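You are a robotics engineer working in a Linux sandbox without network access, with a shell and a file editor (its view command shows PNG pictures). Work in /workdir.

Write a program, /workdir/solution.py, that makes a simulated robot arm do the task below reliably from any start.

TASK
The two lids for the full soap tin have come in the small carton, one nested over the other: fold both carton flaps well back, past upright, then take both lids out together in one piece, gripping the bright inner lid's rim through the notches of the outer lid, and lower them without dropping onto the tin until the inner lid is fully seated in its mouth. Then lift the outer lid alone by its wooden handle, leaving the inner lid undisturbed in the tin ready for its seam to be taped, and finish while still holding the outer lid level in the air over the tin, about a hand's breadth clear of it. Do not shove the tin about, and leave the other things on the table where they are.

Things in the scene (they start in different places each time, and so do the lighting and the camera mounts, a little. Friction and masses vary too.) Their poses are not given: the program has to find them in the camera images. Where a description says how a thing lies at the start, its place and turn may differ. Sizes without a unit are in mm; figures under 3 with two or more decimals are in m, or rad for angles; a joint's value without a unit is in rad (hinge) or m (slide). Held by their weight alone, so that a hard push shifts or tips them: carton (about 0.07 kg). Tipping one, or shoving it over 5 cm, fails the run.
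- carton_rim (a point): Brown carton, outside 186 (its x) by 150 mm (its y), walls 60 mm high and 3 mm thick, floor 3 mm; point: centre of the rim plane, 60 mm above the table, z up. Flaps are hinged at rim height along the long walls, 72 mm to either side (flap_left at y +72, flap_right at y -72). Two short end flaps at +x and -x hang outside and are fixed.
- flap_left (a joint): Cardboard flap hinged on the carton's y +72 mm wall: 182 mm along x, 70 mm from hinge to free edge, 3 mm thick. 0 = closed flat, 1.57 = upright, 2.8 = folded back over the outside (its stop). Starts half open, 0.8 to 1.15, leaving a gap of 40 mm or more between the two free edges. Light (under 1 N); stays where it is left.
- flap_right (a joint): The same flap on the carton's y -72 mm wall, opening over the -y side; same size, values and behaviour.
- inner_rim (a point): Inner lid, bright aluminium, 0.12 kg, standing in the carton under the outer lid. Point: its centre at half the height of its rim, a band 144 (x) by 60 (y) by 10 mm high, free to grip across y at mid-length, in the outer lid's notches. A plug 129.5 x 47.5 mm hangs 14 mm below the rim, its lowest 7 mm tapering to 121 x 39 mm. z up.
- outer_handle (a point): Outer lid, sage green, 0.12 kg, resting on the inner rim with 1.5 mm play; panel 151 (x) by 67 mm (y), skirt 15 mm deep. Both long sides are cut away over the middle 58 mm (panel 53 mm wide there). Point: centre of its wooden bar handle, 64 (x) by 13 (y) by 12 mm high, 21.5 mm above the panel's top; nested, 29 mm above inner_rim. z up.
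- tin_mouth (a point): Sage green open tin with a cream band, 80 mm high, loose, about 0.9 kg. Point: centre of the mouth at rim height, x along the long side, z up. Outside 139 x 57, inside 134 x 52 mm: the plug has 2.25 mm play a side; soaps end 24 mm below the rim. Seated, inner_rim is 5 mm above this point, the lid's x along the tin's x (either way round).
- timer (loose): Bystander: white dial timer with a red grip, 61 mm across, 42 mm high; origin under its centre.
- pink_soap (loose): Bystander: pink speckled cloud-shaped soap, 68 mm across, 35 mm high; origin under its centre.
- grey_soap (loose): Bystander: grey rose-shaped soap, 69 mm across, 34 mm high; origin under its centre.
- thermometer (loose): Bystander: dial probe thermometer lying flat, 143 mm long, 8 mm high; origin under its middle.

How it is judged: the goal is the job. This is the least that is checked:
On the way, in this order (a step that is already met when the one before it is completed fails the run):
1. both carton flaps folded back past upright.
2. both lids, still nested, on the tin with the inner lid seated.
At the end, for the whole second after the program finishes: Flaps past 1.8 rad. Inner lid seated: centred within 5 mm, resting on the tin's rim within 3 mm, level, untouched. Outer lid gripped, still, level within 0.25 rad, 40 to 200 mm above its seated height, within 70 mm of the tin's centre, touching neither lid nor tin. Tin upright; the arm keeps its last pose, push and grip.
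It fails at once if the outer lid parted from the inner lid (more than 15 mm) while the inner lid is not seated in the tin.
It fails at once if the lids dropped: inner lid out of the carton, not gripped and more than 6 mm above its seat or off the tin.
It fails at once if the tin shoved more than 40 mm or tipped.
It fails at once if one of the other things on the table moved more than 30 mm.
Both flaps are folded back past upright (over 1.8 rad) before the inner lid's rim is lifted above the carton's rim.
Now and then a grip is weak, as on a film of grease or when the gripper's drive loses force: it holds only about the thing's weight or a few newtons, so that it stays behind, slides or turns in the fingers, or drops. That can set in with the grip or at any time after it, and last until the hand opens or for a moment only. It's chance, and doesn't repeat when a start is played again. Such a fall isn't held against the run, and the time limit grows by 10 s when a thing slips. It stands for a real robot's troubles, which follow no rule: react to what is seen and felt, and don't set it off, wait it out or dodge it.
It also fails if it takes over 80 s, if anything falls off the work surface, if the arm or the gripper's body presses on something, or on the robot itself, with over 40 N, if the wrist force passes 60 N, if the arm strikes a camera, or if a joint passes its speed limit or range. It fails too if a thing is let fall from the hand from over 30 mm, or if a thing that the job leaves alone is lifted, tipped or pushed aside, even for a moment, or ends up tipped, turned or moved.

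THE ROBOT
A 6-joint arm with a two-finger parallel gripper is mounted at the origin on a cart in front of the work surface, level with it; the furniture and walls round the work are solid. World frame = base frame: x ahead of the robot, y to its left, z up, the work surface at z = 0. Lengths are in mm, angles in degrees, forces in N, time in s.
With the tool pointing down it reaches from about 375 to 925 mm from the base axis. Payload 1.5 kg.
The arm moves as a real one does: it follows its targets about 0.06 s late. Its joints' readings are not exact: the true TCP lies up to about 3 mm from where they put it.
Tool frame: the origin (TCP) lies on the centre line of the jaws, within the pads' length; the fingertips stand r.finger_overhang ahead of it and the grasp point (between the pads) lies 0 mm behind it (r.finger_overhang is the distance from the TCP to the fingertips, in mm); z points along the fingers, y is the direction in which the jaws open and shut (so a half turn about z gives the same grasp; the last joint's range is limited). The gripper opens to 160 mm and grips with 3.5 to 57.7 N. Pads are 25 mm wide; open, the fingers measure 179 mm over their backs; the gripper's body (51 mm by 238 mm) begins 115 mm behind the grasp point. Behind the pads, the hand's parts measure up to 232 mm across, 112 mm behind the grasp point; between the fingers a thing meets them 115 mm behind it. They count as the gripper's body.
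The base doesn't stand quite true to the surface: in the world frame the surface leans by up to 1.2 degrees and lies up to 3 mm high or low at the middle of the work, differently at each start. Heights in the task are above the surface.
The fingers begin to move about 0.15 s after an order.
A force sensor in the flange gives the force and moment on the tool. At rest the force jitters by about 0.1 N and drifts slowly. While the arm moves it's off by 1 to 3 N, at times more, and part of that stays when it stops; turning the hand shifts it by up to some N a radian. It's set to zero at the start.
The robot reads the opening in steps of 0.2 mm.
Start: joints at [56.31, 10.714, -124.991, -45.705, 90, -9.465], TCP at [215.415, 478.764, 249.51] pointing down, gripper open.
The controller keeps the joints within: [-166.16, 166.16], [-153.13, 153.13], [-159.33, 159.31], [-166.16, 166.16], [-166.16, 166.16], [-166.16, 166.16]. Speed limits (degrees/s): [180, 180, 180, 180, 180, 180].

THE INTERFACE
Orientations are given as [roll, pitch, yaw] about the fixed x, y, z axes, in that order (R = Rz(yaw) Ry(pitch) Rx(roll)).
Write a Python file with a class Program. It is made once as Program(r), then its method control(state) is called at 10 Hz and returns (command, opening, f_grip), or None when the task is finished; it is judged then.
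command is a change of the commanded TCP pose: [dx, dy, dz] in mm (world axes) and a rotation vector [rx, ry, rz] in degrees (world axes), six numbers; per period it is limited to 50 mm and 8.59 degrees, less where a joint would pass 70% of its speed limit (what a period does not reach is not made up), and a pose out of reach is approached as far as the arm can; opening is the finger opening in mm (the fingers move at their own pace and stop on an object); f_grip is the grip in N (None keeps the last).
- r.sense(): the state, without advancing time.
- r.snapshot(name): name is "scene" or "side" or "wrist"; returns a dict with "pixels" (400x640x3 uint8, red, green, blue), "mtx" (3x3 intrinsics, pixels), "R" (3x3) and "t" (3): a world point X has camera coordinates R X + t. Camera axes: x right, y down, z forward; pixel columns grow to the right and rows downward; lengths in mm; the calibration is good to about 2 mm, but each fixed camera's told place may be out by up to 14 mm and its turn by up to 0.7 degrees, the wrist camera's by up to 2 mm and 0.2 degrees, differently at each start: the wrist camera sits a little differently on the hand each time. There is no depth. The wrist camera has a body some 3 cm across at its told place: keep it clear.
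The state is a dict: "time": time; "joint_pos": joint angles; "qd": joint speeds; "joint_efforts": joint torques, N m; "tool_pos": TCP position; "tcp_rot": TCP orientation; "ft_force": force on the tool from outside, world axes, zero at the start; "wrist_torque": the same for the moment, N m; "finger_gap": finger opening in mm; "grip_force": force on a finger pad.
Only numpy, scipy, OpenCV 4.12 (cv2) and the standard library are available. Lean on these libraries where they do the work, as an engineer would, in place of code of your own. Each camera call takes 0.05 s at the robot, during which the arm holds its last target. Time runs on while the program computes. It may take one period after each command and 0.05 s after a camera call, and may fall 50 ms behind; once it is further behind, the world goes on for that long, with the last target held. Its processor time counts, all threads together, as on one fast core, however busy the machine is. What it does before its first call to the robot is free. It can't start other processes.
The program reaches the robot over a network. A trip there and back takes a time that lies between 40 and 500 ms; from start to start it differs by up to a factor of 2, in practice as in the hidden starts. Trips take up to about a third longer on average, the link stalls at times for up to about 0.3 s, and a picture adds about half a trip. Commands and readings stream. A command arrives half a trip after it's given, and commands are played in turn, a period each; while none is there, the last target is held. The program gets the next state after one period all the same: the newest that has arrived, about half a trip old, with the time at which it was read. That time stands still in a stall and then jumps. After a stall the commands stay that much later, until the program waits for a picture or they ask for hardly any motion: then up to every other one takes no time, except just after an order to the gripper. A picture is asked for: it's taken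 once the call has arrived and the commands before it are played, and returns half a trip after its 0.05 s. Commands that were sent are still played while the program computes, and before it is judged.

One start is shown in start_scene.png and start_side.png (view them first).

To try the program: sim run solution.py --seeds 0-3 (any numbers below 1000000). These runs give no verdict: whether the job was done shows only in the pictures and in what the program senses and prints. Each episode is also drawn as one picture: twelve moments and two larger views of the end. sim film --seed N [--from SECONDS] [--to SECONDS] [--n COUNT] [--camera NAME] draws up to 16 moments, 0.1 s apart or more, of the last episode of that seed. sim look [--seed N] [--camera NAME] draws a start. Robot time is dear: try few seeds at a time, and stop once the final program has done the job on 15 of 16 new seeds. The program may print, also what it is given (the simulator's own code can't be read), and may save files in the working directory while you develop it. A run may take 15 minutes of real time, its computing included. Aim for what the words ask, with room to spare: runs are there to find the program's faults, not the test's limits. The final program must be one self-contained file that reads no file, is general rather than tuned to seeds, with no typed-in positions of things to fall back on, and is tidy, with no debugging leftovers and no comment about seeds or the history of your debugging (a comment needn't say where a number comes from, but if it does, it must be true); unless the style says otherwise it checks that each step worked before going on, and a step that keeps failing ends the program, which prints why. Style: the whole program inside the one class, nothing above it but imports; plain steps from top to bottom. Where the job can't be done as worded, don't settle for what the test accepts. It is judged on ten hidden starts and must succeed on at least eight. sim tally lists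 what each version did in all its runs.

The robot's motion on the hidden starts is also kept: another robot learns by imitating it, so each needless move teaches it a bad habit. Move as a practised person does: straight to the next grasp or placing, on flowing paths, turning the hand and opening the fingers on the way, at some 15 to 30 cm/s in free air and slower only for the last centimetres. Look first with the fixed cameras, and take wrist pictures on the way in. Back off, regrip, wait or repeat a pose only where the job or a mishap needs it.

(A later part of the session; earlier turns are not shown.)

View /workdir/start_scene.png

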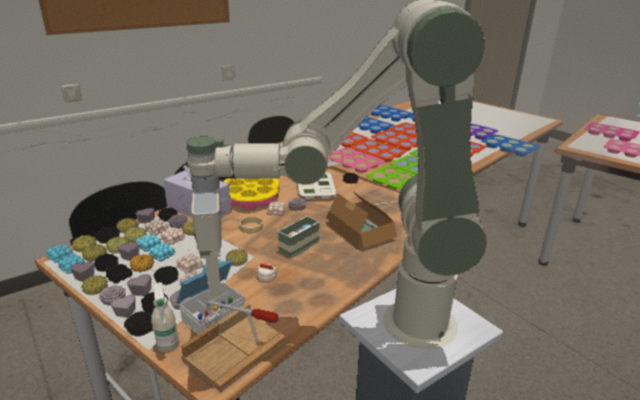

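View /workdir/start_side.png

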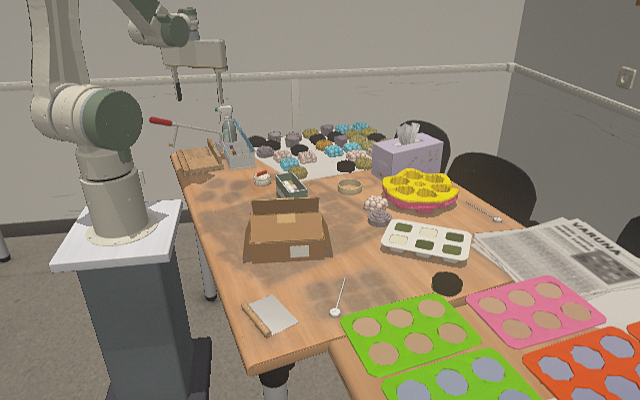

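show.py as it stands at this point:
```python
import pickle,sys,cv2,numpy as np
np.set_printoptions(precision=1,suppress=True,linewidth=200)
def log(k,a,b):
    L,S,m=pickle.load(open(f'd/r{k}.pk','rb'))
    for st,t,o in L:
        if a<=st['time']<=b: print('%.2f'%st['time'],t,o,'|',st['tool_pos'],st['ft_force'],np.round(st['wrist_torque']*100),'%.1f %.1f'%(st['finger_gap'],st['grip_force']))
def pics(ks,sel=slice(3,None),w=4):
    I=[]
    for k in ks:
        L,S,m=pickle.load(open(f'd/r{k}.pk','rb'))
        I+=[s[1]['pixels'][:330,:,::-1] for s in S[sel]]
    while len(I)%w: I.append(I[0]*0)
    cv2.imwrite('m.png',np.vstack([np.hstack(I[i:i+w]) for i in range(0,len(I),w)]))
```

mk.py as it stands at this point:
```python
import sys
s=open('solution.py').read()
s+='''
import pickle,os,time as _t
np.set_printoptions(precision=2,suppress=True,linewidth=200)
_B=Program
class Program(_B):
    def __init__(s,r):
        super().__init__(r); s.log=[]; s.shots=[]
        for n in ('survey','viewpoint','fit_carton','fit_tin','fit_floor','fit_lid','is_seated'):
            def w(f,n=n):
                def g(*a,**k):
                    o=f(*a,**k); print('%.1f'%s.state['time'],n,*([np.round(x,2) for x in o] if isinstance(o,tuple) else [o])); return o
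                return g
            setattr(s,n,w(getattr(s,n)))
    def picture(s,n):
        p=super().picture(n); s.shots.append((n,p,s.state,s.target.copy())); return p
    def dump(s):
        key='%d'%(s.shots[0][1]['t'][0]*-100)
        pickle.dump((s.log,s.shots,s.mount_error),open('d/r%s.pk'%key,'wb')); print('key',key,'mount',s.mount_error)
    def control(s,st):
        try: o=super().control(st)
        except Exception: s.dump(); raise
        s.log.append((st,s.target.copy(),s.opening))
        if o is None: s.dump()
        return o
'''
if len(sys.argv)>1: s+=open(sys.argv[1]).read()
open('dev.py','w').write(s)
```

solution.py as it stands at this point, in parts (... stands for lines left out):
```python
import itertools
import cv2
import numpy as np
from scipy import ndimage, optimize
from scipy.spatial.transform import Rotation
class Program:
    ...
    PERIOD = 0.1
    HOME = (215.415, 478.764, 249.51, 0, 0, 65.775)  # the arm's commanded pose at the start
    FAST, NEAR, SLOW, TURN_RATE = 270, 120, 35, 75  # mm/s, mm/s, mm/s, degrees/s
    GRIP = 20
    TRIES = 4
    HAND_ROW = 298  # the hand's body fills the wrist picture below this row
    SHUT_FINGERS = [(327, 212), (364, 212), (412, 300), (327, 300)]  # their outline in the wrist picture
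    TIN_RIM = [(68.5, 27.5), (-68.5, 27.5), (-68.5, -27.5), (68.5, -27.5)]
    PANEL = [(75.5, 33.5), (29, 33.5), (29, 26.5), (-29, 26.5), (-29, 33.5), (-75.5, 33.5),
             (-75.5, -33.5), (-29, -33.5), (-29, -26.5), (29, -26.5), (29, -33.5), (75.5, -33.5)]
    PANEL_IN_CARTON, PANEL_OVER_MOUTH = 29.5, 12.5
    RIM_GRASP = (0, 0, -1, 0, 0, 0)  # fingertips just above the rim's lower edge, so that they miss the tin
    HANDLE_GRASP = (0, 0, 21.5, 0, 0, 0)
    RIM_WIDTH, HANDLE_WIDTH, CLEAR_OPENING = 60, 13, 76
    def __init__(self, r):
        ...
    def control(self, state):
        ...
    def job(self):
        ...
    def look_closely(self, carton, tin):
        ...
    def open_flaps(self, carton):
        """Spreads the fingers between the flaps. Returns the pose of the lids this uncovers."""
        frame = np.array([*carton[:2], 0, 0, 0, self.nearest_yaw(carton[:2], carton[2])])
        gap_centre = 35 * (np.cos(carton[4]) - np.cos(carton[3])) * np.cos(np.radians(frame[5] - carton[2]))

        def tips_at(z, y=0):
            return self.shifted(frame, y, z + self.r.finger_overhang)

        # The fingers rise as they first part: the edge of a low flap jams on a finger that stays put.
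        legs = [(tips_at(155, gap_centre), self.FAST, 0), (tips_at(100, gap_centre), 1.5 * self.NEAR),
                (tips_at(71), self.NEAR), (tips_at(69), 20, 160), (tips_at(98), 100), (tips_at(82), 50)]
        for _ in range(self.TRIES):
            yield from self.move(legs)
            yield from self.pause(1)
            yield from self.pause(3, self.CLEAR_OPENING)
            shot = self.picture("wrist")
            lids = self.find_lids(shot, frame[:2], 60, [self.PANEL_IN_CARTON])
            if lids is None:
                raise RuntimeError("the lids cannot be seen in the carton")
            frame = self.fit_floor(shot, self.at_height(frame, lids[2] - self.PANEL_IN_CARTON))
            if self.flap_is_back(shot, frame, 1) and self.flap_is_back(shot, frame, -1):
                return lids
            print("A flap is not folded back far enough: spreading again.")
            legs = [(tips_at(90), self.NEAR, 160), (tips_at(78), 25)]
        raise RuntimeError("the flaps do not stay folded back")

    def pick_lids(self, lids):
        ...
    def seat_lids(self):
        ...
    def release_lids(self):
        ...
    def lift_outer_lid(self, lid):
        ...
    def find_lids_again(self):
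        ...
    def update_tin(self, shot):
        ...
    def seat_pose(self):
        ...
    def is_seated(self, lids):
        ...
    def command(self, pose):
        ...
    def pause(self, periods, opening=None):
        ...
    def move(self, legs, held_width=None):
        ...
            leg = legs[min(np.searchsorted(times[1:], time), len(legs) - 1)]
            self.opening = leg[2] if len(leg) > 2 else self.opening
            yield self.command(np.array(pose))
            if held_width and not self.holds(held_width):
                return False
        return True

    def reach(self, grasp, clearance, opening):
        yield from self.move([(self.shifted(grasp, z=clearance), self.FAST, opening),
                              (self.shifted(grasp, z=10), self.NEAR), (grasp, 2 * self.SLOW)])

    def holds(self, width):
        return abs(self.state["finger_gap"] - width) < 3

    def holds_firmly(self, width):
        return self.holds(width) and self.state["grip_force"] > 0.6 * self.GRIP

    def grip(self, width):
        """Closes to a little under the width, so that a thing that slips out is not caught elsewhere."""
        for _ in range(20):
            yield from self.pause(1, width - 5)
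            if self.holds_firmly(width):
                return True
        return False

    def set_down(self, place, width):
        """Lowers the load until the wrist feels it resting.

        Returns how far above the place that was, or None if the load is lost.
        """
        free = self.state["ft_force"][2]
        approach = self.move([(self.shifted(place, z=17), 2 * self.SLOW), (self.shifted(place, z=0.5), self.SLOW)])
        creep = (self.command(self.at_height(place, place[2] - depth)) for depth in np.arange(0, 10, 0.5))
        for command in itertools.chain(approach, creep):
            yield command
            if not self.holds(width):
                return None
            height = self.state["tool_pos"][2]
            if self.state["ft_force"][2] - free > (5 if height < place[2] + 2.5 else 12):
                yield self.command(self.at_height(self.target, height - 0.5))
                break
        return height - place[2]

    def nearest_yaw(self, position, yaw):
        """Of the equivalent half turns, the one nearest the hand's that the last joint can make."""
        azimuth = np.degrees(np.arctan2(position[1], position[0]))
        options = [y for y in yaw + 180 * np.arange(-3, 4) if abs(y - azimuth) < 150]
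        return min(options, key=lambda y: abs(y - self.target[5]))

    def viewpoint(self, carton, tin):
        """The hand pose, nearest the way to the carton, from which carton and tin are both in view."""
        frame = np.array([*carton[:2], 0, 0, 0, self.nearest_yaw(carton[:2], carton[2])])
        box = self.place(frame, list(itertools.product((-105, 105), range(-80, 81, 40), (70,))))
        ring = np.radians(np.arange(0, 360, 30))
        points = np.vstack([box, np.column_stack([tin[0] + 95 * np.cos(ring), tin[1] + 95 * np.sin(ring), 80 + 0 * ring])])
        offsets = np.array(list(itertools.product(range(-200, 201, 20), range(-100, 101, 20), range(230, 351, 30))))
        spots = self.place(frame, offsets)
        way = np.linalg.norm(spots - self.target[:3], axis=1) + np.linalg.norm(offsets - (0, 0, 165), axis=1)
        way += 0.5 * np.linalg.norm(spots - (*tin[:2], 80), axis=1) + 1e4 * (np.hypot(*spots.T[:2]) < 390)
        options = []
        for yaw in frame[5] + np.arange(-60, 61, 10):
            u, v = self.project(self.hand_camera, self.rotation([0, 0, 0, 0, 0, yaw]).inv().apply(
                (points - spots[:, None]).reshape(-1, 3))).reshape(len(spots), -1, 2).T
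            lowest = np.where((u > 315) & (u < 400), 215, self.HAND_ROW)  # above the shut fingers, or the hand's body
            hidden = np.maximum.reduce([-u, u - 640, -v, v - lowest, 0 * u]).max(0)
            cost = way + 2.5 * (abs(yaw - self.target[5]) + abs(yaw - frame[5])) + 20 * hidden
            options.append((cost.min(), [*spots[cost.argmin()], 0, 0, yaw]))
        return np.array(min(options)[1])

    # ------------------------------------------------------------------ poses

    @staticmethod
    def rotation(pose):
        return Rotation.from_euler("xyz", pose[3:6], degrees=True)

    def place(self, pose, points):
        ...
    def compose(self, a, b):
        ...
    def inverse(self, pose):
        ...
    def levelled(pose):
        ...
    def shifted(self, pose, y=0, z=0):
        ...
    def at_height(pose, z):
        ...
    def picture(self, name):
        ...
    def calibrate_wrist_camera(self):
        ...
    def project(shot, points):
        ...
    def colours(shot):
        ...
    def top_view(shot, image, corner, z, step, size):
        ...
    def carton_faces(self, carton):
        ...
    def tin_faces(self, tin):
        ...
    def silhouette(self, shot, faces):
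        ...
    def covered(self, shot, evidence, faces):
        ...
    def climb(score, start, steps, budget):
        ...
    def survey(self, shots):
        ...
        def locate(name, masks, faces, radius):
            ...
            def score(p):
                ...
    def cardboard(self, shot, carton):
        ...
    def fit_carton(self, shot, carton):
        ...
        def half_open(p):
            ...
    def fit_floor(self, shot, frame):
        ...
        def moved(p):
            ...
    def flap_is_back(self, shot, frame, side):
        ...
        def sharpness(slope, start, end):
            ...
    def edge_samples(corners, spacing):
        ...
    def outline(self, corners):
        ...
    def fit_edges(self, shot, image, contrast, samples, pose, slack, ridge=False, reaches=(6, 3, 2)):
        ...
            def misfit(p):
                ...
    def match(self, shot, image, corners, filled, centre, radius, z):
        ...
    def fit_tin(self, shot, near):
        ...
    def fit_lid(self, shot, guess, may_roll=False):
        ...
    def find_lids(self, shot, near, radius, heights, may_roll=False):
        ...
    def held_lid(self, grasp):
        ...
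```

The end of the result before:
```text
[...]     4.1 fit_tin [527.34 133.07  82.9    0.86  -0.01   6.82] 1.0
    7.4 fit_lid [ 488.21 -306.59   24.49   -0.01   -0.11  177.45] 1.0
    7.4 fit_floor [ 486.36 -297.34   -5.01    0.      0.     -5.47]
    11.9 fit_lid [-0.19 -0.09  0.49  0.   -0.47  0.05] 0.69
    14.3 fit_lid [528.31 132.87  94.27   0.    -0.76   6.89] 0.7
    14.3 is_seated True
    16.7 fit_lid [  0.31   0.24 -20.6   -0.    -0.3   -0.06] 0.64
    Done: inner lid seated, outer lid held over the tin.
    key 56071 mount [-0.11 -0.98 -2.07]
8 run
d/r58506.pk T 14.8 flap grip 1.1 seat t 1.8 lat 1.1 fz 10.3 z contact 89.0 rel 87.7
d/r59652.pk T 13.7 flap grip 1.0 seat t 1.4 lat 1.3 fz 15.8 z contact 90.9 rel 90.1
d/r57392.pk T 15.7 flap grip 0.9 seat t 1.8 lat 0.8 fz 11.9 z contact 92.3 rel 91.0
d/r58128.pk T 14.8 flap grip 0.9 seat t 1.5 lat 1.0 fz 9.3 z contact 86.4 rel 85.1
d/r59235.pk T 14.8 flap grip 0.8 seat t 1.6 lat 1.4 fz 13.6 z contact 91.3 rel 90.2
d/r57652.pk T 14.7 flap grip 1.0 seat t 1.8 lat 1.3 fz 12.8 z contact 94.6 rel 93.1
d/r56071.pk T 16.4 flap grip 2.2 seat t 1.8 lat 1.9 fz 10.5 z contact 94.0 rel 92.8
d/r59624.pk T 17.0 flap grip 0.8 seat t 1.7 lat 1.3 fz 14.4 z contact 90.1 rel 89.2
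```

```bash
cd /workdir; cp d/r* keep/; cp $(ls -t pics/film_*_15.png | head -1) w.png; python3 -c "
from show import *
log(59624,13.0,14.6)"; cat > drop.txt <<'E'
    n=None
    def grip(s,w):
        o=yield from super().grip(w)
        if s.n is None and w==60: s.n=0; s.when={57392:10,58128:13,58506:17,59652:20}.get(int(s.shots[0][1]['t'][0]*-100),12)
        return o
    def command(s,p):
        c,o,f=super().command(p)
        if s.n is not None:
            s.n+=1
            if s.when<=s.n<s.when+1: o=64
        return c,o,f
E
python3 mk.py drop.txt; sim run dev.py --seeds 10-13 | grep -v -e survey -e viewpoint -e printed -e fit_floor
```

View /workdir/w.png

```text
13.00 [441.2 108.1 112.9   0.    0.   21. ] 8 | [441.4 108.3 113.7] [ 1.3 -0.8  0.1] [ 6.  5. -5.] 27.7 0.0
13.11 [441.2 108.1 112.9   0.    0.   21. ] 8 | [441.  108.2 112.9] [ 1.  -1.2  0.2] [ 4.  3. -4.] 18.7 0.0
13.21 [441.2 108.1 114.    0.    0.   21. ] 8 | [441.  108.1 112.8] [ 0.9 -1.5  2.2] [ 2. 14. -4.] 12.9 20.0
13.31 [441.2 108.1 117.5   0.    0.   21. ] 8 | [441.1 108.1 112.8] [ 0.6 -1.8  2.1] [ 3. 20. -4.] 12.9 20.0
13.41 [441.2 108.1 124.7   0.    0.   21. ] 8 | [440.9 108.2 112.8] [ 1.2 -0.9  0.2] [11. -2. -5.] 12.9 9.7
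13.47 [441.2 108.1 136.1   0.    0.   21. ] 8 | [439.9 108.1 113.2] [ 1.1 -1.1 -1.8] [ 4.  4. -5.] 12.9 9.4
13.61 [441.2 108.1 151.2   0.    0.   21. ] 8 | [439.7 107.9 119.9] [ 0.4 -2.3 -2.6] [-0.  8. -4.] 12.9 9.4
13.71 [441.2 108.1 168.7   0.    0.   21. ] 8 | [439.7 107.9 129.7] [ 0.6 -2.2 -3.1] [ 4.  9. -6.] 11.3 0.0
13.80 [441.  108.1 170.5   0.    0.   21. ] 76 | [439.9 107.8 142.3] [ 0.7 -2.  -0.3] [-3.  5. -5.] 8.5 0.0
13.91 [440.5 108.  174.    0.    0.   21. ] 76 | [439.9 107.8 160.6] [ 0.5 -0.5 -0.3] [-3.  5. -5.] 8.1 0.0
13.99 [440.1 107.9 177.5   0.    0.   21. ] 76 | [444.  108.9 175.2] [1.1 0.6 4.9] [17. -2. -3.] 8.1 0.0
14.11 [439.9 107.8 179.3   0.    0.   21. ] 76 | [439.1 108.  171.9] [-0.4 -0.4 -2.1] [10. 18. -4.] 13.6 0.0
14.21 [439.9 107.8 179.3   0.    0.   21. ] 76 | [438.3 107.8 173.9] [ 0.9 -1.6  0. ] [ 5.  4. -5.] 31.6 0.0
14.31 [439.9 107.9 174.8   0.    0.   21. ] 40 | [439.5 107.8 178. ] [ 1.6 -1.6  0.8] [ 3. -0. -4.] 51.7 0.0
seed 10: stopped at 11.77 s: the force at the wrist passed 60 N (11.77 s, 0.5 s of it while the program computed)
  peaks (forces smoothed over 0.04 s; joint_speed as a share of its limit): {'wrist_N': 66.6, 'joint_speed': 0.49}
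    3.9 fit_carton [ 561.11 -241.77  -14.42    1.15    0.82] 0.85
    3.9 fit_tin [622.02 134.83  81.52   0.83   0.43   5.79] 1.0
    6.9 fit_lid [ 559.63 -241.21   27.96    0.     -0.77  167.74] 0.95
    10.8 fit_tin [621.73 133.99  81.7    0.83   0.43   5.75] 1.0
    10.8 fit_lid [589.75 -56.06  26.92   0.2   -0.99 166.94] 0.92
    10.8 fit_lid [589.76 -56.06  27.03   0.34  -0.89 166.93] 0.92
    10.8 is_seated False
    The lids are not seated: taking them again.
seed 11: stopped at 16.92 s: the force at the wrist passed 60 N (16.92 s, 1.22 s of it while the program computed)
  peaks (forces smoothed over 0.04 s; joint_speed as a share of its limit): {'wrist_N': 62.57, 'joint_speed': 0.54}
    3.6 fit_carton [ 557.76 -275.27  -36.85    1.02    0.94] 0.9
    3.6 fit_tin [555.62  19.87  74.36  -0.     0.07 163.84] 1.0
    6.8 fit_lid [ 558.87 -273.68   25.38    0.     -0.71  140.67] 0.99
    10.8 fit_tin [555.98  21.05  74.61   0.08   0.08 164.15] 0.78
    10.8 fit_lid [577.26 -45.53  36.27 -32.36  -0.17 162.73] 0.57
    10.8 fit_lid [577.28 -45.24  38.41 -32.06  -0.93 162.48] 0.6
    10.8 is_seated False
    The lids are not seated: taking them again.
    15.7 fit_tin [558.64  32.92  74.64  -0.01   0.04 172.55] 0.86
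    15.7 fit_lid [586.37 -20.11  28.37  12.24   6.59 173.19] 0.54
    15.7 fit_lid [584.68 -21.38  74.94  31.73   3.37 172.95] 0.45
    15.7 is_seated False
    The lids are not seated: taking them again.
seed 12: ran (14.05 s, 0.76 s of it while the program computed)
  peaks (forces smoothed over 0.04 s; joint_speed as a share of its limit): {'wrist_N': 5.84, 'joint_speed': 0.28}
    3.7 fit_carton [ 539.18 -205.37    7.7     0.91    1.  ] 0.86
    3.7 fit_tin [570.62 117.49  78.68  -0.03  -0.2    3.38] 1.0
    6.6 fit_lid [ 534.36 -214.05   29.54    0.     -0.27   10.55] 0.85
    11.2 fit_tin [571.   117.26  77.71  -0.02  -0.06   3.14] 0.89
    11.2 fit_lid [395.69   6.85  28.18   0.     0.    96.  ] 0.0
    11.2 fit_lid [408.19 -83.15  91.18   0.     0.    80.  ] 0.0
    12.4 fit_tin [571.03 117.53  78.42  -0.03  -0.02   3.1 ] 0.96
    12.4 fit_lid [ 884.04 -136.53   29.01    0.08  -17.83   56.39] 0.01
    12.4 fit_lid [ 865.69 -155.65   91.18    0.      0.    136.  ] 0.0
    Stopped: the lid slipped and cannot be found the right way up
    key 58506 mount [ 0.03 -0.56 -1.67]
seed 13: ran (15.08 s, 0.49 s of it while the program computed)
  peaks (forces smoothed over 0.04 s; joint_speed as a share of its limit): {'wrist_N': 4.69, 'joint_speed': 0.45}
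    3.1 fit_carton [463.4  101.82 -29.95   1.15   0.93] 0.9
    3.1 fit_tin [ 511.73 -183.04   78.58    0.35    0.27   58.8 ] 1.0
    5.9 fit_lid [463.55  91.85  30.29   0.    -0.68 152.09] 0.85
    9.9 fit_lid [ -1.8   -2.07 -30.45   0.    -0.59   0.28] 0.76
    10.9 fit_tin [ 514.16 -179.03   93.11   -0.04    0.04   59.45] 0.43
    10.9 fit_lid [ 511.44 -184.27   92.21    1.37   -0.08   59.06] 1.0
    10.9 fit_lid [ 511.42 -184.29   92.17    1.31   -0.09   59.07] 1.0
    10.9 is_seated True
    13.8 fit_lid [ -0.3    0.45 -22.83   0.    -0.77  -0.07] 0.64
    Done: inner lid seated, outer lid held over the tin.
    key 59652 mount [ 1.37  0.02 -1.08]
seed 10 drawn, picture: /workdir/pics/film_39_10.png
seed 11 drawn, picture: /workdir/pics/film_39_11.png
seed 12 drawn, picture: /workdir/pics/film_39_12.png
seed 13 drawn, picture: /workdir/pics/film_39_13.png
4 run
```

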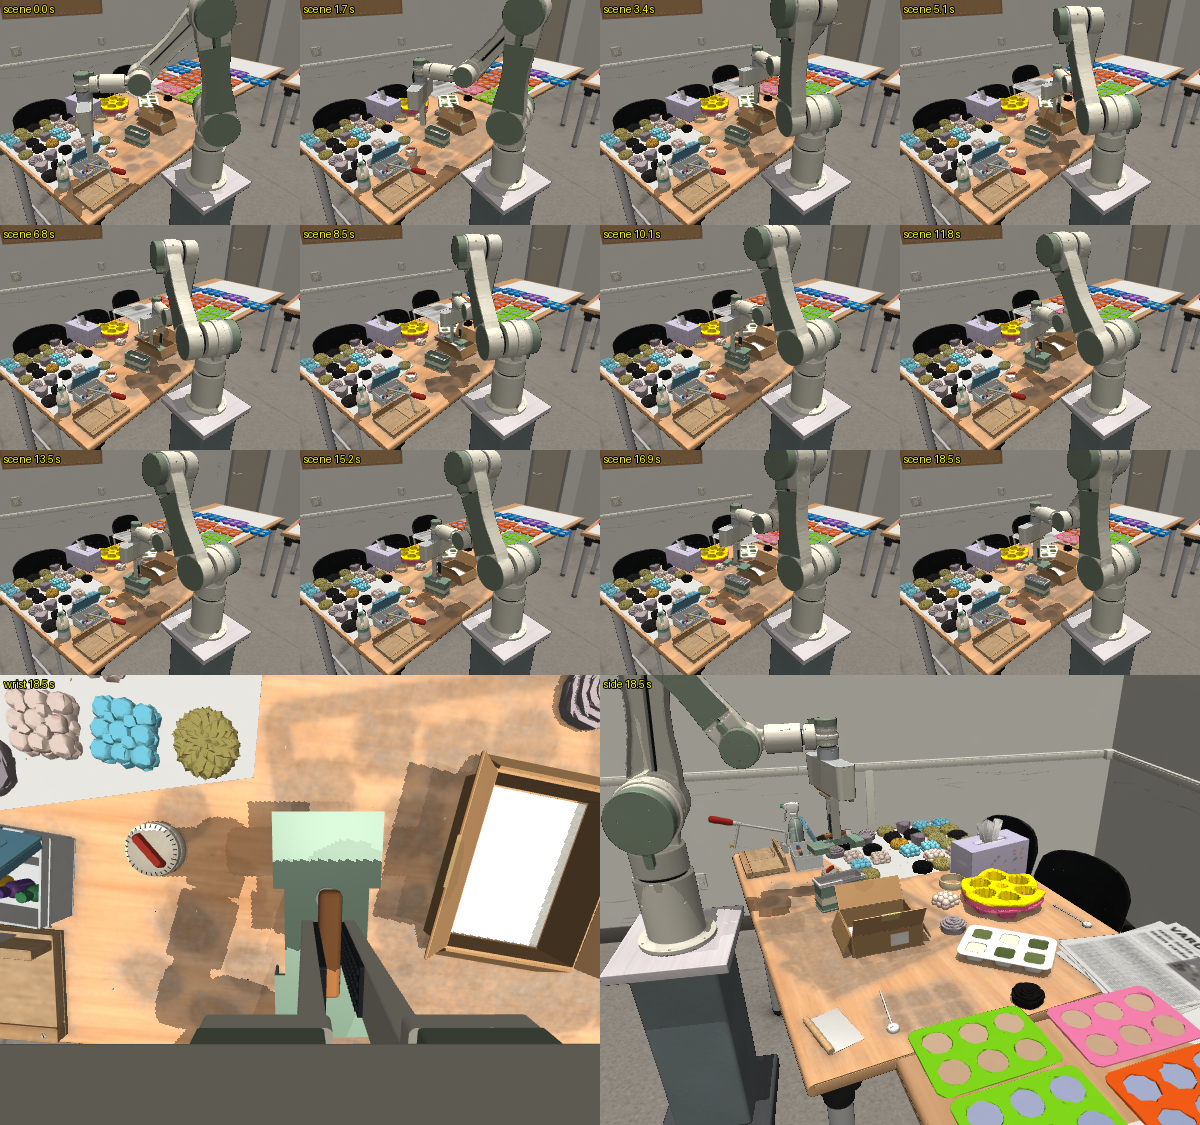

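```bash
cd /workdir; python3 -c "
import cv2,numpy as np
cv2.imwrite('m.png',np.vstack([cv2.imread(f'pics/film_39_{k}.png')[675:] for k in (10,11,12)]))"; sim film --seed 10 --from 9.2 --to 11.8 --n 12 --camera side
```

View /workdir/m.png

```text
picture: /workdir/pics/part_0_10.png
```

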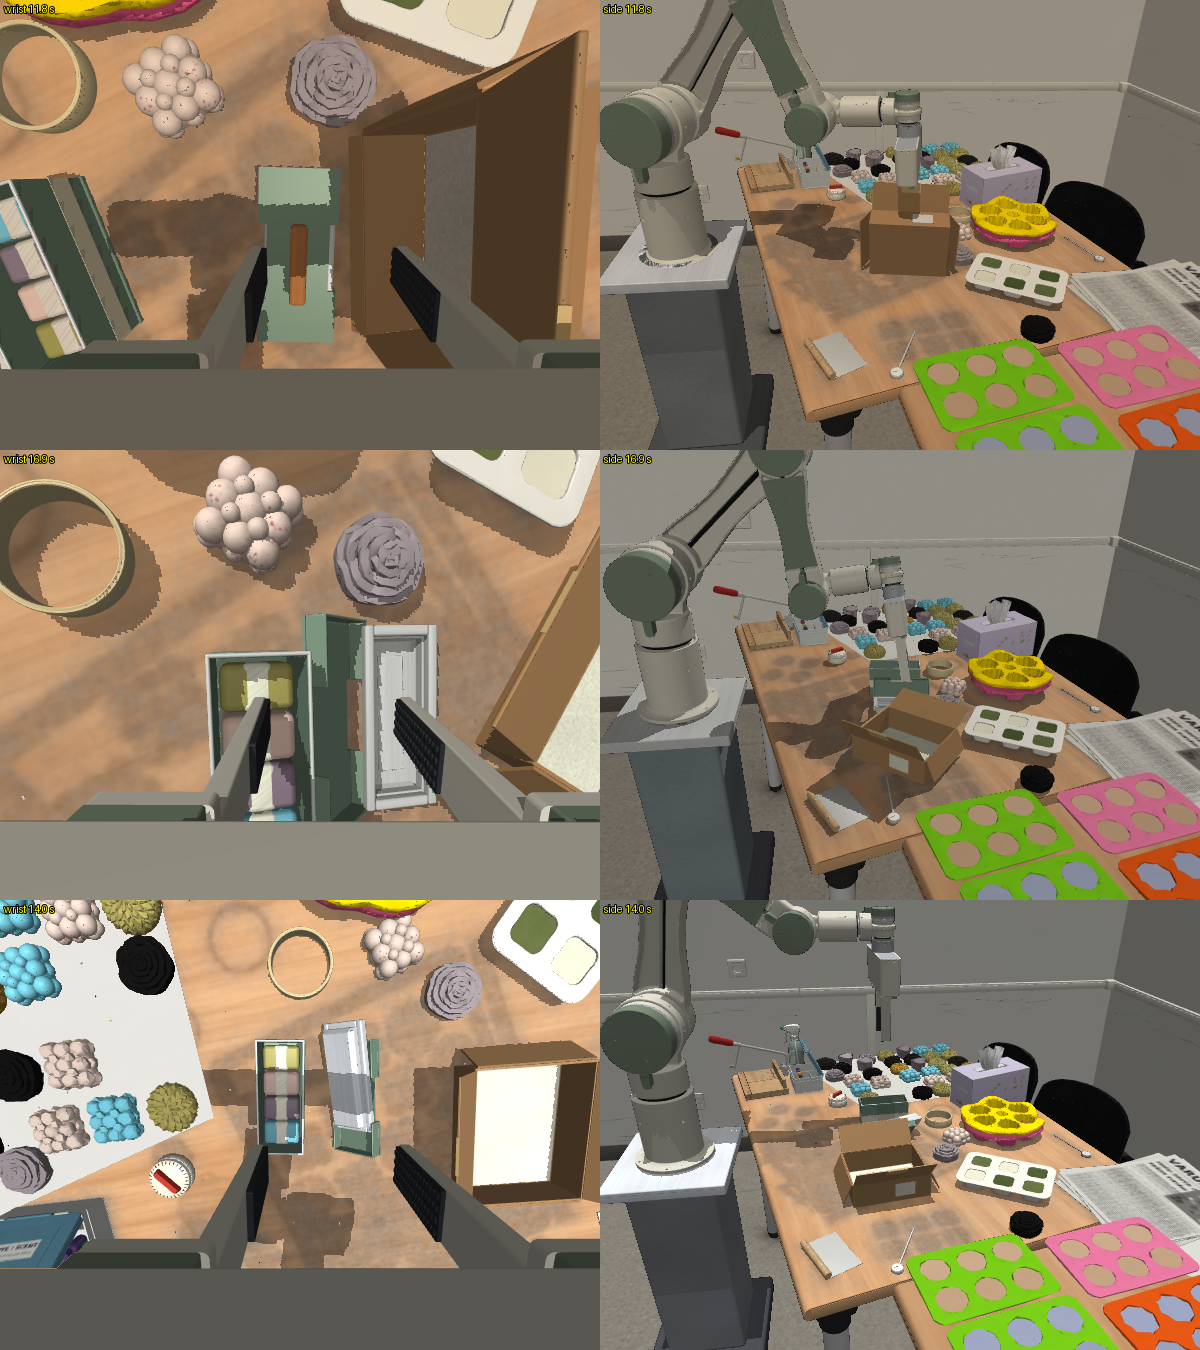

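```bash
cd /workdir; python3 - <<'E'
import pickle,glob,numpy as np,cv2
np.set_printoptions(precision=1,suppress=True)
d=pickle.load(open('d/p01.pk','rb'))
def tri(a,b):
    P=[np.array(d[n]['mtx'])@np.c_[d[n]['R'],d[n]['t']] for n in('side','scene')]
    X=cv2.triangulatePoints(*P,np.array(a,float),np.array(b,float)); return (X[:3]/X[3]).ravel()
print('lever',tri((152,120),(276,317)),tri((175,125),(252,312)),'bottle',tri((227,104),(161,300)),'box lid',tri((225,112),(222,259)))
for f in sorted(glob.glob('keep/r*')):
    L,S,m=pickle.load(open(f,'rb'))
    if len(S)<5: continue
    r=min(np.hypot(*l[0]['tool_pos'][:2]) for l in L); G=np.array([l[0]['grip_force'] for l in L if abs(l[0]['finger_gap']-59.8)<.1 and l[0]['grip_force']>5] or [0])
    print(f,round(r),S[3][2]['tool_pos']-S[3][3][:3],S[4][2]['tool_pos']-S[4][3][:3],G.min().round(1),np.abs([l[0]['joint_pos'] for l in L]).max(0))
E
```

```text
lever [ 30.8 405.1 201.8] [104.  420.8 173.9] bottle [277.4 564.  186.5] box lid [284.6 397.6 210.4]
keep/r56071.pk 342 [-1.1  0.5 -0.8] [ 0.   0.2 -0.1] 20.0 [ 56.3  48.5 142.6  81.7  90.1  40. ]
keep/r57006.pk 426 [-0.6 -0.  -0.3] [ 0.  -0.1 -0.1] 20.0 [ 56.3  47.  140.8  92.4  90.2  72.5]
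keep/r57392.pk 401 [-1.   0.2 -0.4] [-0.2  0.  -0.3] 20.0 [ 56.3  49.  142.2  76.2  90.1  19.2]
keep/r57576.pk 390 [-0.7  0.2 -0.1] [ 0.  0. -0.] 20.0 [ 56.3  49.3 148.2 106.6  90.2  20.3]
keep/r57577.pk 413 [-0.6  0.2 -0.2] [-0.1 -0.1  0.1] 20.0 [ 56.3  46.5 142.5  92.3  91.1  96.9]
keep/r57652.pk 447 [-0.8  0.1 -0.5] [ 0.1 -0.1 -0. ] 20.0 [ 56.3  47.5 132.8  82.1  90.1  27.6]
keep/r58128.pk 399 [-1.   0.4 -0.7] [-0.1 -0.  -0.1] 20.0 [ 56.3  49.8 144.2  75.4  90.1  25.2]
keep/r58506.pk 377 [-0.5  0.5 -0.3] [ 0.   0.1 -0.1] 20.0 [ 56.3  47.7 145.   81.1  90.2  41. ]
keep/r58582.pk 461 [-1.1 -0.3 -0.9] [-0.   0.1 -0.1] 20.0 [ 56.3  49.5 139.7  84.4  90.2  96. ]
keep/r58712.pk 414 [-1.1 -0.  -0.5] [ 0.1 -0.1  0. ] 20.0 [ 56.3  49.7 148.6 107.   90.1  37.8]
keep/r59037.pk 334 [-0.6  0.3 -0.3] [-0.   0.1 -0.1] 16.1 [ 56.3  46.8 144.7  85.7  90.2  56.2]
keep/r59235.pk 451 [-1.2 -0.1 -1.1] [-0.1  0.1 -0.2] 20.0 [ 56.3  50.1 131.3  73.1  90.3  35.7]
keep/r59533.pk 371 [-0.8  0.4 -0.2] [-0.1  0.  -0.2] 20.0 [ 56.3  46.5 143.1  89.2  90.1  41.4]
keep/r59624.pk 386 [-0.8  0.2  0. ] [-0.1 -0.1 -0.3] 20.0 [ 56.3  47.9 146.2  90.2  90.1  29.9]
keep/r59652.pk 470 [-0.7 -0.1 -0.5] [ 0.1 -0.1 -0. ] 20.0 [ 56.3  47.5 142.2  99.   90.1 158.3]
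keep/r59905.pk 357 [-0.5  0.2  0.2] [-0.1 -0.  -0.2] 20.0 [ 56.3  48.3 149.8  90.9  90.3  52.5]
keep/r59921.pk 447 [-0.7 -0.1 -0.5] [-0.   0.1 -0.2] 19.9 [ 56.3  49.1 134.4  78.6  92.1  74.8]
keep/r60799.pk 366 [-0.5  0.7 -0.6] [-0.   0.  -0.1] 20.0 [ 56.3  47.9 142.1  81.9  90.1  68.1]
```

```bash
cd /workdir; python3 - <<'E'
s=open('solution.py').read()
def rep(a,b,n=1):
    global s
    assert s.count(a)==n,a
    s=s.replace(a,b)
def span(a,b,t):
    global s
    i=s.index(a); j=s.index(b,i) if b else len(s); s=s[:i]+t+s[j:]
span("    def nearest_yaw","    def viewpoint",'''    def nearest_yaw(self, position, yaw, twist=145):
        """Of the equivalent half turns, the one nearest the hand's that keeps the last joint within the twist."""
        azimuth = np.degrees(np.arctan2(position[1], position[0]))
        now = azimuth + (self.target[5] - azimuth + 180) % 360 - 180
        return min((y for y in yaw + 180 * np.arange(-3, 4) if abs(y - azimuth) < twist), key=lambda y: abs(y - now))

    def carton_frame(self, carton):
        """The carton's pose on the table, the way round that leaves the last joint room to turn."""
        return np.array([*carton[:2], 0, 0, 0, self.nearest_yaw(carton, carton[2], 110)])

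''')
rep("np.array([*carton[:2], 0, 0, 0, self.nearest_yaw(carton[:2], carton[2])])","self.carton_frame(carton)",2)
span("        box = self.place(frame","    # ------------------------------------------------------------------ poses",'''        ring = np.radians(np.arange(0, 360, 30))
        points = np.vstack([self.place(frame, list(itertools.product((-105, 105), range(-80, 81, 40), (70,)))),
                            np.column_stack([tin[0] + 95 * np.cos(ring), tin[1] + 95 * np.sin(ring), [80] * 12])])
        offsets = np.array(list(itertools.product(range(-200, 201, 20), range(-100, 101, 20), range(230, 351, 30))))
        spots = self.place(frame, offsets)
        way = np.linalg.norm(spots - self.target[:3], axis=1) + np.linalg.norm(offsets - (0, 0, 165), axis=1)
        way += 0.5 * np.linalg.norm(spots - (*tin[:2], 80), axis=1)  # the tin is measured better from close by
        azimuth = np.degrees(np.arctan2(spots[:, 1], spots[:, 0]))
        options = []
        for yaw in frame[5] + np.arange(-60, 61, 10):
            in_hand = (points - spots[:, None]) @ self.rotation([0, 0, 0, 0, 0, yaw]).as_matrix()
            u, v = self.project(self.hand_camera, in_hand).T
            lowest = np.where((u > 315) & (u < 400), 215, self.HAND_ROW)  # the shut fingers, or the hand's body
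            hidden = np.maximum.reduce([-u, u - 640, -v, v - lowest]).max(0).clip(0)
            cost = way + 2.5 * (abs(yaw - self.target[5]) + abs(yaw - frame[5])) + 20 * hidden
            cost[(np.hypot(*spots.T[:2]) < 390) | (abs(yaw - azimuth) > 145)] = np.inf
            options.append((cost.min(), [*spots[cost.argmin()], 0, 0, yaw]))
        return np.array(min(options)[1])

''')
span("    def reach(","    def holds(",'''    def reach(self, grasp, clearance, opening):
        """Comes down on a grasp along the fingers, unless a fallen lid lies where they cannot get at it."""
        tips = [(x, y * (opening / 2 + 5), -self.r.finger_overhang) for x in (-12.5, 12.5) for y in (-1, 1)]
        x, y, z = self.place(self.inverse(self.tin), self.place(grasp, tips)).T
        if np.hypot(*grasp[3:5]) > 25 or np.any((abs(x) < 75) & (abs(y) < 35) & (z < -10)):
            raise RuntimeError("the lid has fallen too steeply, or too close to the tin, to be gripped")
        yield from self.move([(self.shifted(grasp, z=clearance), self.FAST, opening),
                              (self.shifted(grasp, z=10), self.NEAR), (grasp, 2 * self.SLOW)])

''')
rep("> 0.6 * self.GRIP","> 0.9 * self.GRIP")
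span("        for _ in range(20):\n            yield from self.pause(1, width","    def set_down",'''        weak = 0
        for _ in range(20):
            yield from self.pause(1, width - 5)
            if self.holds_firmly(width):
                return True
            weak += self.state["finger_gap"] < width + 1
            if weak > 5:
                break
        return False

''')
open('solution.py','w').write(s)
E
cat > drop.txt <<'E'
    n=None
    def grip(s,w):
        o=yield from super().grip(w)
        ww,s.when={57392:(60,5),58128:(60,7),58506:(13,6),59652:(13,11)}[int(s.shots[0][1]['t'][0]*-100)]
        if s.n is None and w==ww: s.n=0; s.w=w
        return o
    def command(s,p):
        c,o,f=super().command(p)
        if s.n is not None:
            s.n+=1
            if s.n==s.when: o=s.w+4
        return c,o,f
E
python3 mk.py drop.txt; sim run dev.py --seeds 10-13 | grep -v -e survey -e printed -e fit_floor
```

```text
seed 10: ran (24.47 s, 0.91 s of it while the program computed)
  peaks (forces smoothed over 0.04 s; joint_speed as a share of its limit): {'wrist_N': 31.58, 'joint_speed': 0.22}
    0.7 viewpoint [ 504.54 -118.65  260.      0.      0.    -13.5 ]
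    3.9 fit_carton [ 561.31 -241.41  -14.28    1.15    0.83] 0.85
    3.9 fit_tin [622.06 134.83  81.5    0.84   0.45   5.79] 1.0
    6.9 fit_lid [ 559.65 -241.25   28.18    0.     -0.54  167.75] 0.96
    10.3 fit_tin [607.08  64.58  79.96   0.    -0.01   5.25] 0.29
    10.3 fit_lid [ 576.09 -245.36   35.69   -1.36   -6.85  167.06] 1.0
    10.3 fit_lid [ 576.13 -245.37   35.75   -1.53   -6.93  167.06] 1.0
    10.3 is_seated False
    The lids are not seated: taking them again.
    15.0 fit_lid [-0.07  1.08  0.46 -0.   -0.53  0.07] 0.67
    17.0 fit_tin [656.02 138.25  99.37  -0.04   0.19   5.97] 0.3
    17.0 fit_lid [623.67 134.72 100.85   1.03   7.24   5.78] 0.99
    17.0 fit_lid [623.71 134.75 100.78   0.69   7.36   5.77] 0.99
    17.0 is_seated False
    The lids are not seated: taking them again.
    19.9 fit_tin [655.35 137.66  98.62  -0.03   0.09   6.26] 0.3
    19.9 fit_lid [622.51 134.24 101.01   0.85   7.33   5.73] 1.0
    19.9 fit_lid [622.5  134.24 101.01   0.84   7.33   5.71] 0.99
    19.9 is_seated False
    The lids are not seated: taking them again.
    23.0 fit_tin [655.63 137.31  97.3   -0.05   0.13   7.01] 0.29
    23.0 fit_lid [620.93 133.46 101.06   0.76   7.29   6.03] 0.99
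    23.0 fit_lid [620.94 133.46 101.08   0.82   7.29   6.03] 0.99
    23.0 is_seated False
    The lids are not seated: taking them again.
    Stopped: the lids could not be seated on the tin
    key 57392 mount [-0.97  0.51  1.11]
seed 11: stopped at 11.65 s: the force at the wrist passed 60 N (11.65 s, 0.62 s of it while the program computed)
  peaks (forces smoothed over 0.04 s; joint_speed as a share of its limit): {'wrist_N': 61.14, 'joint_speed': 0.37}
    0.6 viewpoint [490.02 -94.91 230.     0.     0.     3.64]
    3.6 fit_carton [ 557.7  -275.36  -36.88    1.02    0.94] 0.9
    3.6 fit_tin [555.59  19.85  74.27   0.03   0.06 163.84] 1.0
    6.8 fit_lid [ 558.84 -273.65   25.45    0.     -0.61  140.69] 1.0
    10.2 fit_tin [555.37  19.82  75.53   0.28  -0.05 164.04] 0.45
    10.2 fit_lid [ 518.35 -308.1    30.43   -3.96    7.84  146.58] 0.56
    10.2 fit_lid [ 518.78 -307.11   33.5    -5.11    7.58  146.49] 0.54
    10.2 is_seated False
    The lids are not seated: taking them again.
seed 12: ran (26.24 s, 0.86 s of it while the program computed)
  peaks (forces smoothed over 0.04 s; joint_speed as a share of its limit): {'wrist_N': 8.77, 'joint_speed': 0.42}
    0.5 viewpoint [ 453.49 -117.53  260.      0.      0.     -1.96]
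    3.6 fit_carton [ 539.23 -205.58    7.7     0.91    1.01] 0.86
    3.6 fit_tin [570.63 117.39  78.83  -0.04  -0.2    3.36] 1.0
    6.5 fit_lid [ 534.38 -214.05   29.54    0.     -0.26   10.54] 0.85
    10.5 fit_lid [-0.18 -0.76  1.34 -0.   -1.17  0.09] 0.7
    12.8 fit_lid [571.83 116.54  90.48  -0.    -1.08   3.45] 0.7
    12.8 is_seated True
    The outer lid is not held firmly: taking it again.
    15.4 fit_tin [574.33 117.44  73.08  -0.2   -1.18   2.54] 0.97
    15.4 fit_lid [600.54  -1.    46.69  -4.93   0.15  40.11] 0.71
    15.4 fit_lid [600.54  -0.81  47.35  -4.78  -0.14  40.17] 0.71
    The outer lid is not held firmly: taking it again.
    18.8 fit_tin [574.37 111.83  72.57   0.13   0.09   2.78] 0.89
    18.8 fit_lid [601.67  -4.86  44.48  -1.42   0.62  40.1 ] 0.85
    18.8 fit_lid [601.68  -4.86  44.54  -1.36   0.58  40.11] 0.85
    The outer lid is not held firmly: taking it again.
    21.8 fit_tin [574.38 111.66  73.19   0.39  -0.28   2.65] 0.9
    21.8 fit_lid [601.7   -4.91  44.31  -0.84   0.75  40.06] 0.84
    21.8 fit_lid [601.68  -4.91  44.53  -0.7    0.6   40.07] 0.84
    The outer lid is not held firmly: taking it again.
    24.8 fit_tin [574.37 111.63  73.28   0.45  -0.29   2.74] 0.93
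    24.8 fit_lid [601.7   -4.91  44.42  -0.77   0.76  40.08] 0.84
    24.8 fit_lid [601.7   -4.91  44.6   -0.67   0.65  40.1 ] 0.84
    Stopped: the outer lid could not be held
    key 58506 mount [ 0.01 -0.54 -1.61]
seed 13: ran (22.94 s, 0.79 s of it while the program computed)
  peaks (forces smoothed over 0.04 s; joint_speed as a share of its limit): {'wrist_N': 6.73, 'joint_speed': 0.57}
    0.5 viewpoint [460.49  53.88 230.     0.     0.    18.86]
    3.0 fit_carton [463.   101.76 -29.98   1.15   0.94] 0.88
    3.0 fit_tin [ 510.87 -182.56   79.07    0.35    0.19   58.8 ] 1.0
    6.0 fit_lid [462.92  92.45  30.84  -0.    -0.78 152.13] 1.0
    8.9 fit_tin [ 481.6  -124.17   79.93    0.     -0.     58.84] 0.32
    8.9 fit_lid [462.8   91.98  30.47  -0.26  -0.51 152.08] 1.0
    8.9 fit_lid [462.81  91.99  30.58  -0.24  -0.46 152.09] 1.0
    8.9 is_seated False
    The lids are not seated: taking them again.
    12.1 fit_tin [ 510.99 -181.82   79.92    0.03   -0.02   58.82] 0.34
    12.1 fit_lid [461.33  91.29  30.66   0.81  -0.63 151.98] 1.0
    12.1 fit_lid [469.34  86.95  31.42  -1.63   0.26 152.03] 0.59
    12.1 is_seated False
    The lids are not seated: taking them again.
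    16.3 fit_lid [-0.69  0.63  0.86 -0.    0.11 -0.05] 0.67
    18.3 fit_lid [ 511.09 -182.65   91.4     0.     -0.34   58.69] 0.69
    18.3 is_seated True
    20.5 fit_lid [ -0.12   0.43 -21.73   0.    -0.55  -0.11] 0.64
    The outer lid is not held firmly: taking it again.
    21.4 fit_tin [ 509.08 -180.52   74.33   -0.21   -1.36   58.52] 0.81
    21.4 fit_lid [ 382.51 -117.78   38.05  -29.35   -0.55   52.18] 0.61
    21.4 fit_lid [ 385.25 -119.17   48.02  -30.89   -0.93   52.07] 0.58
    Stopped: the lid has fallen too steeply, or too close to the tin, to be gripped
    key 59652 mount [ 1.39  0.01 -1.1 ]
seed 10 drawn, picture: /workdir/pics/film_43_10.png
seed 11 drawn, picture: /workdir/pics/film_43_11.png
seed 12 drawn, picture: /workdir/pics/film_43_12.png
seed 13 drawn, picture: /workdir/pics/film_43_13.png
4 run
```

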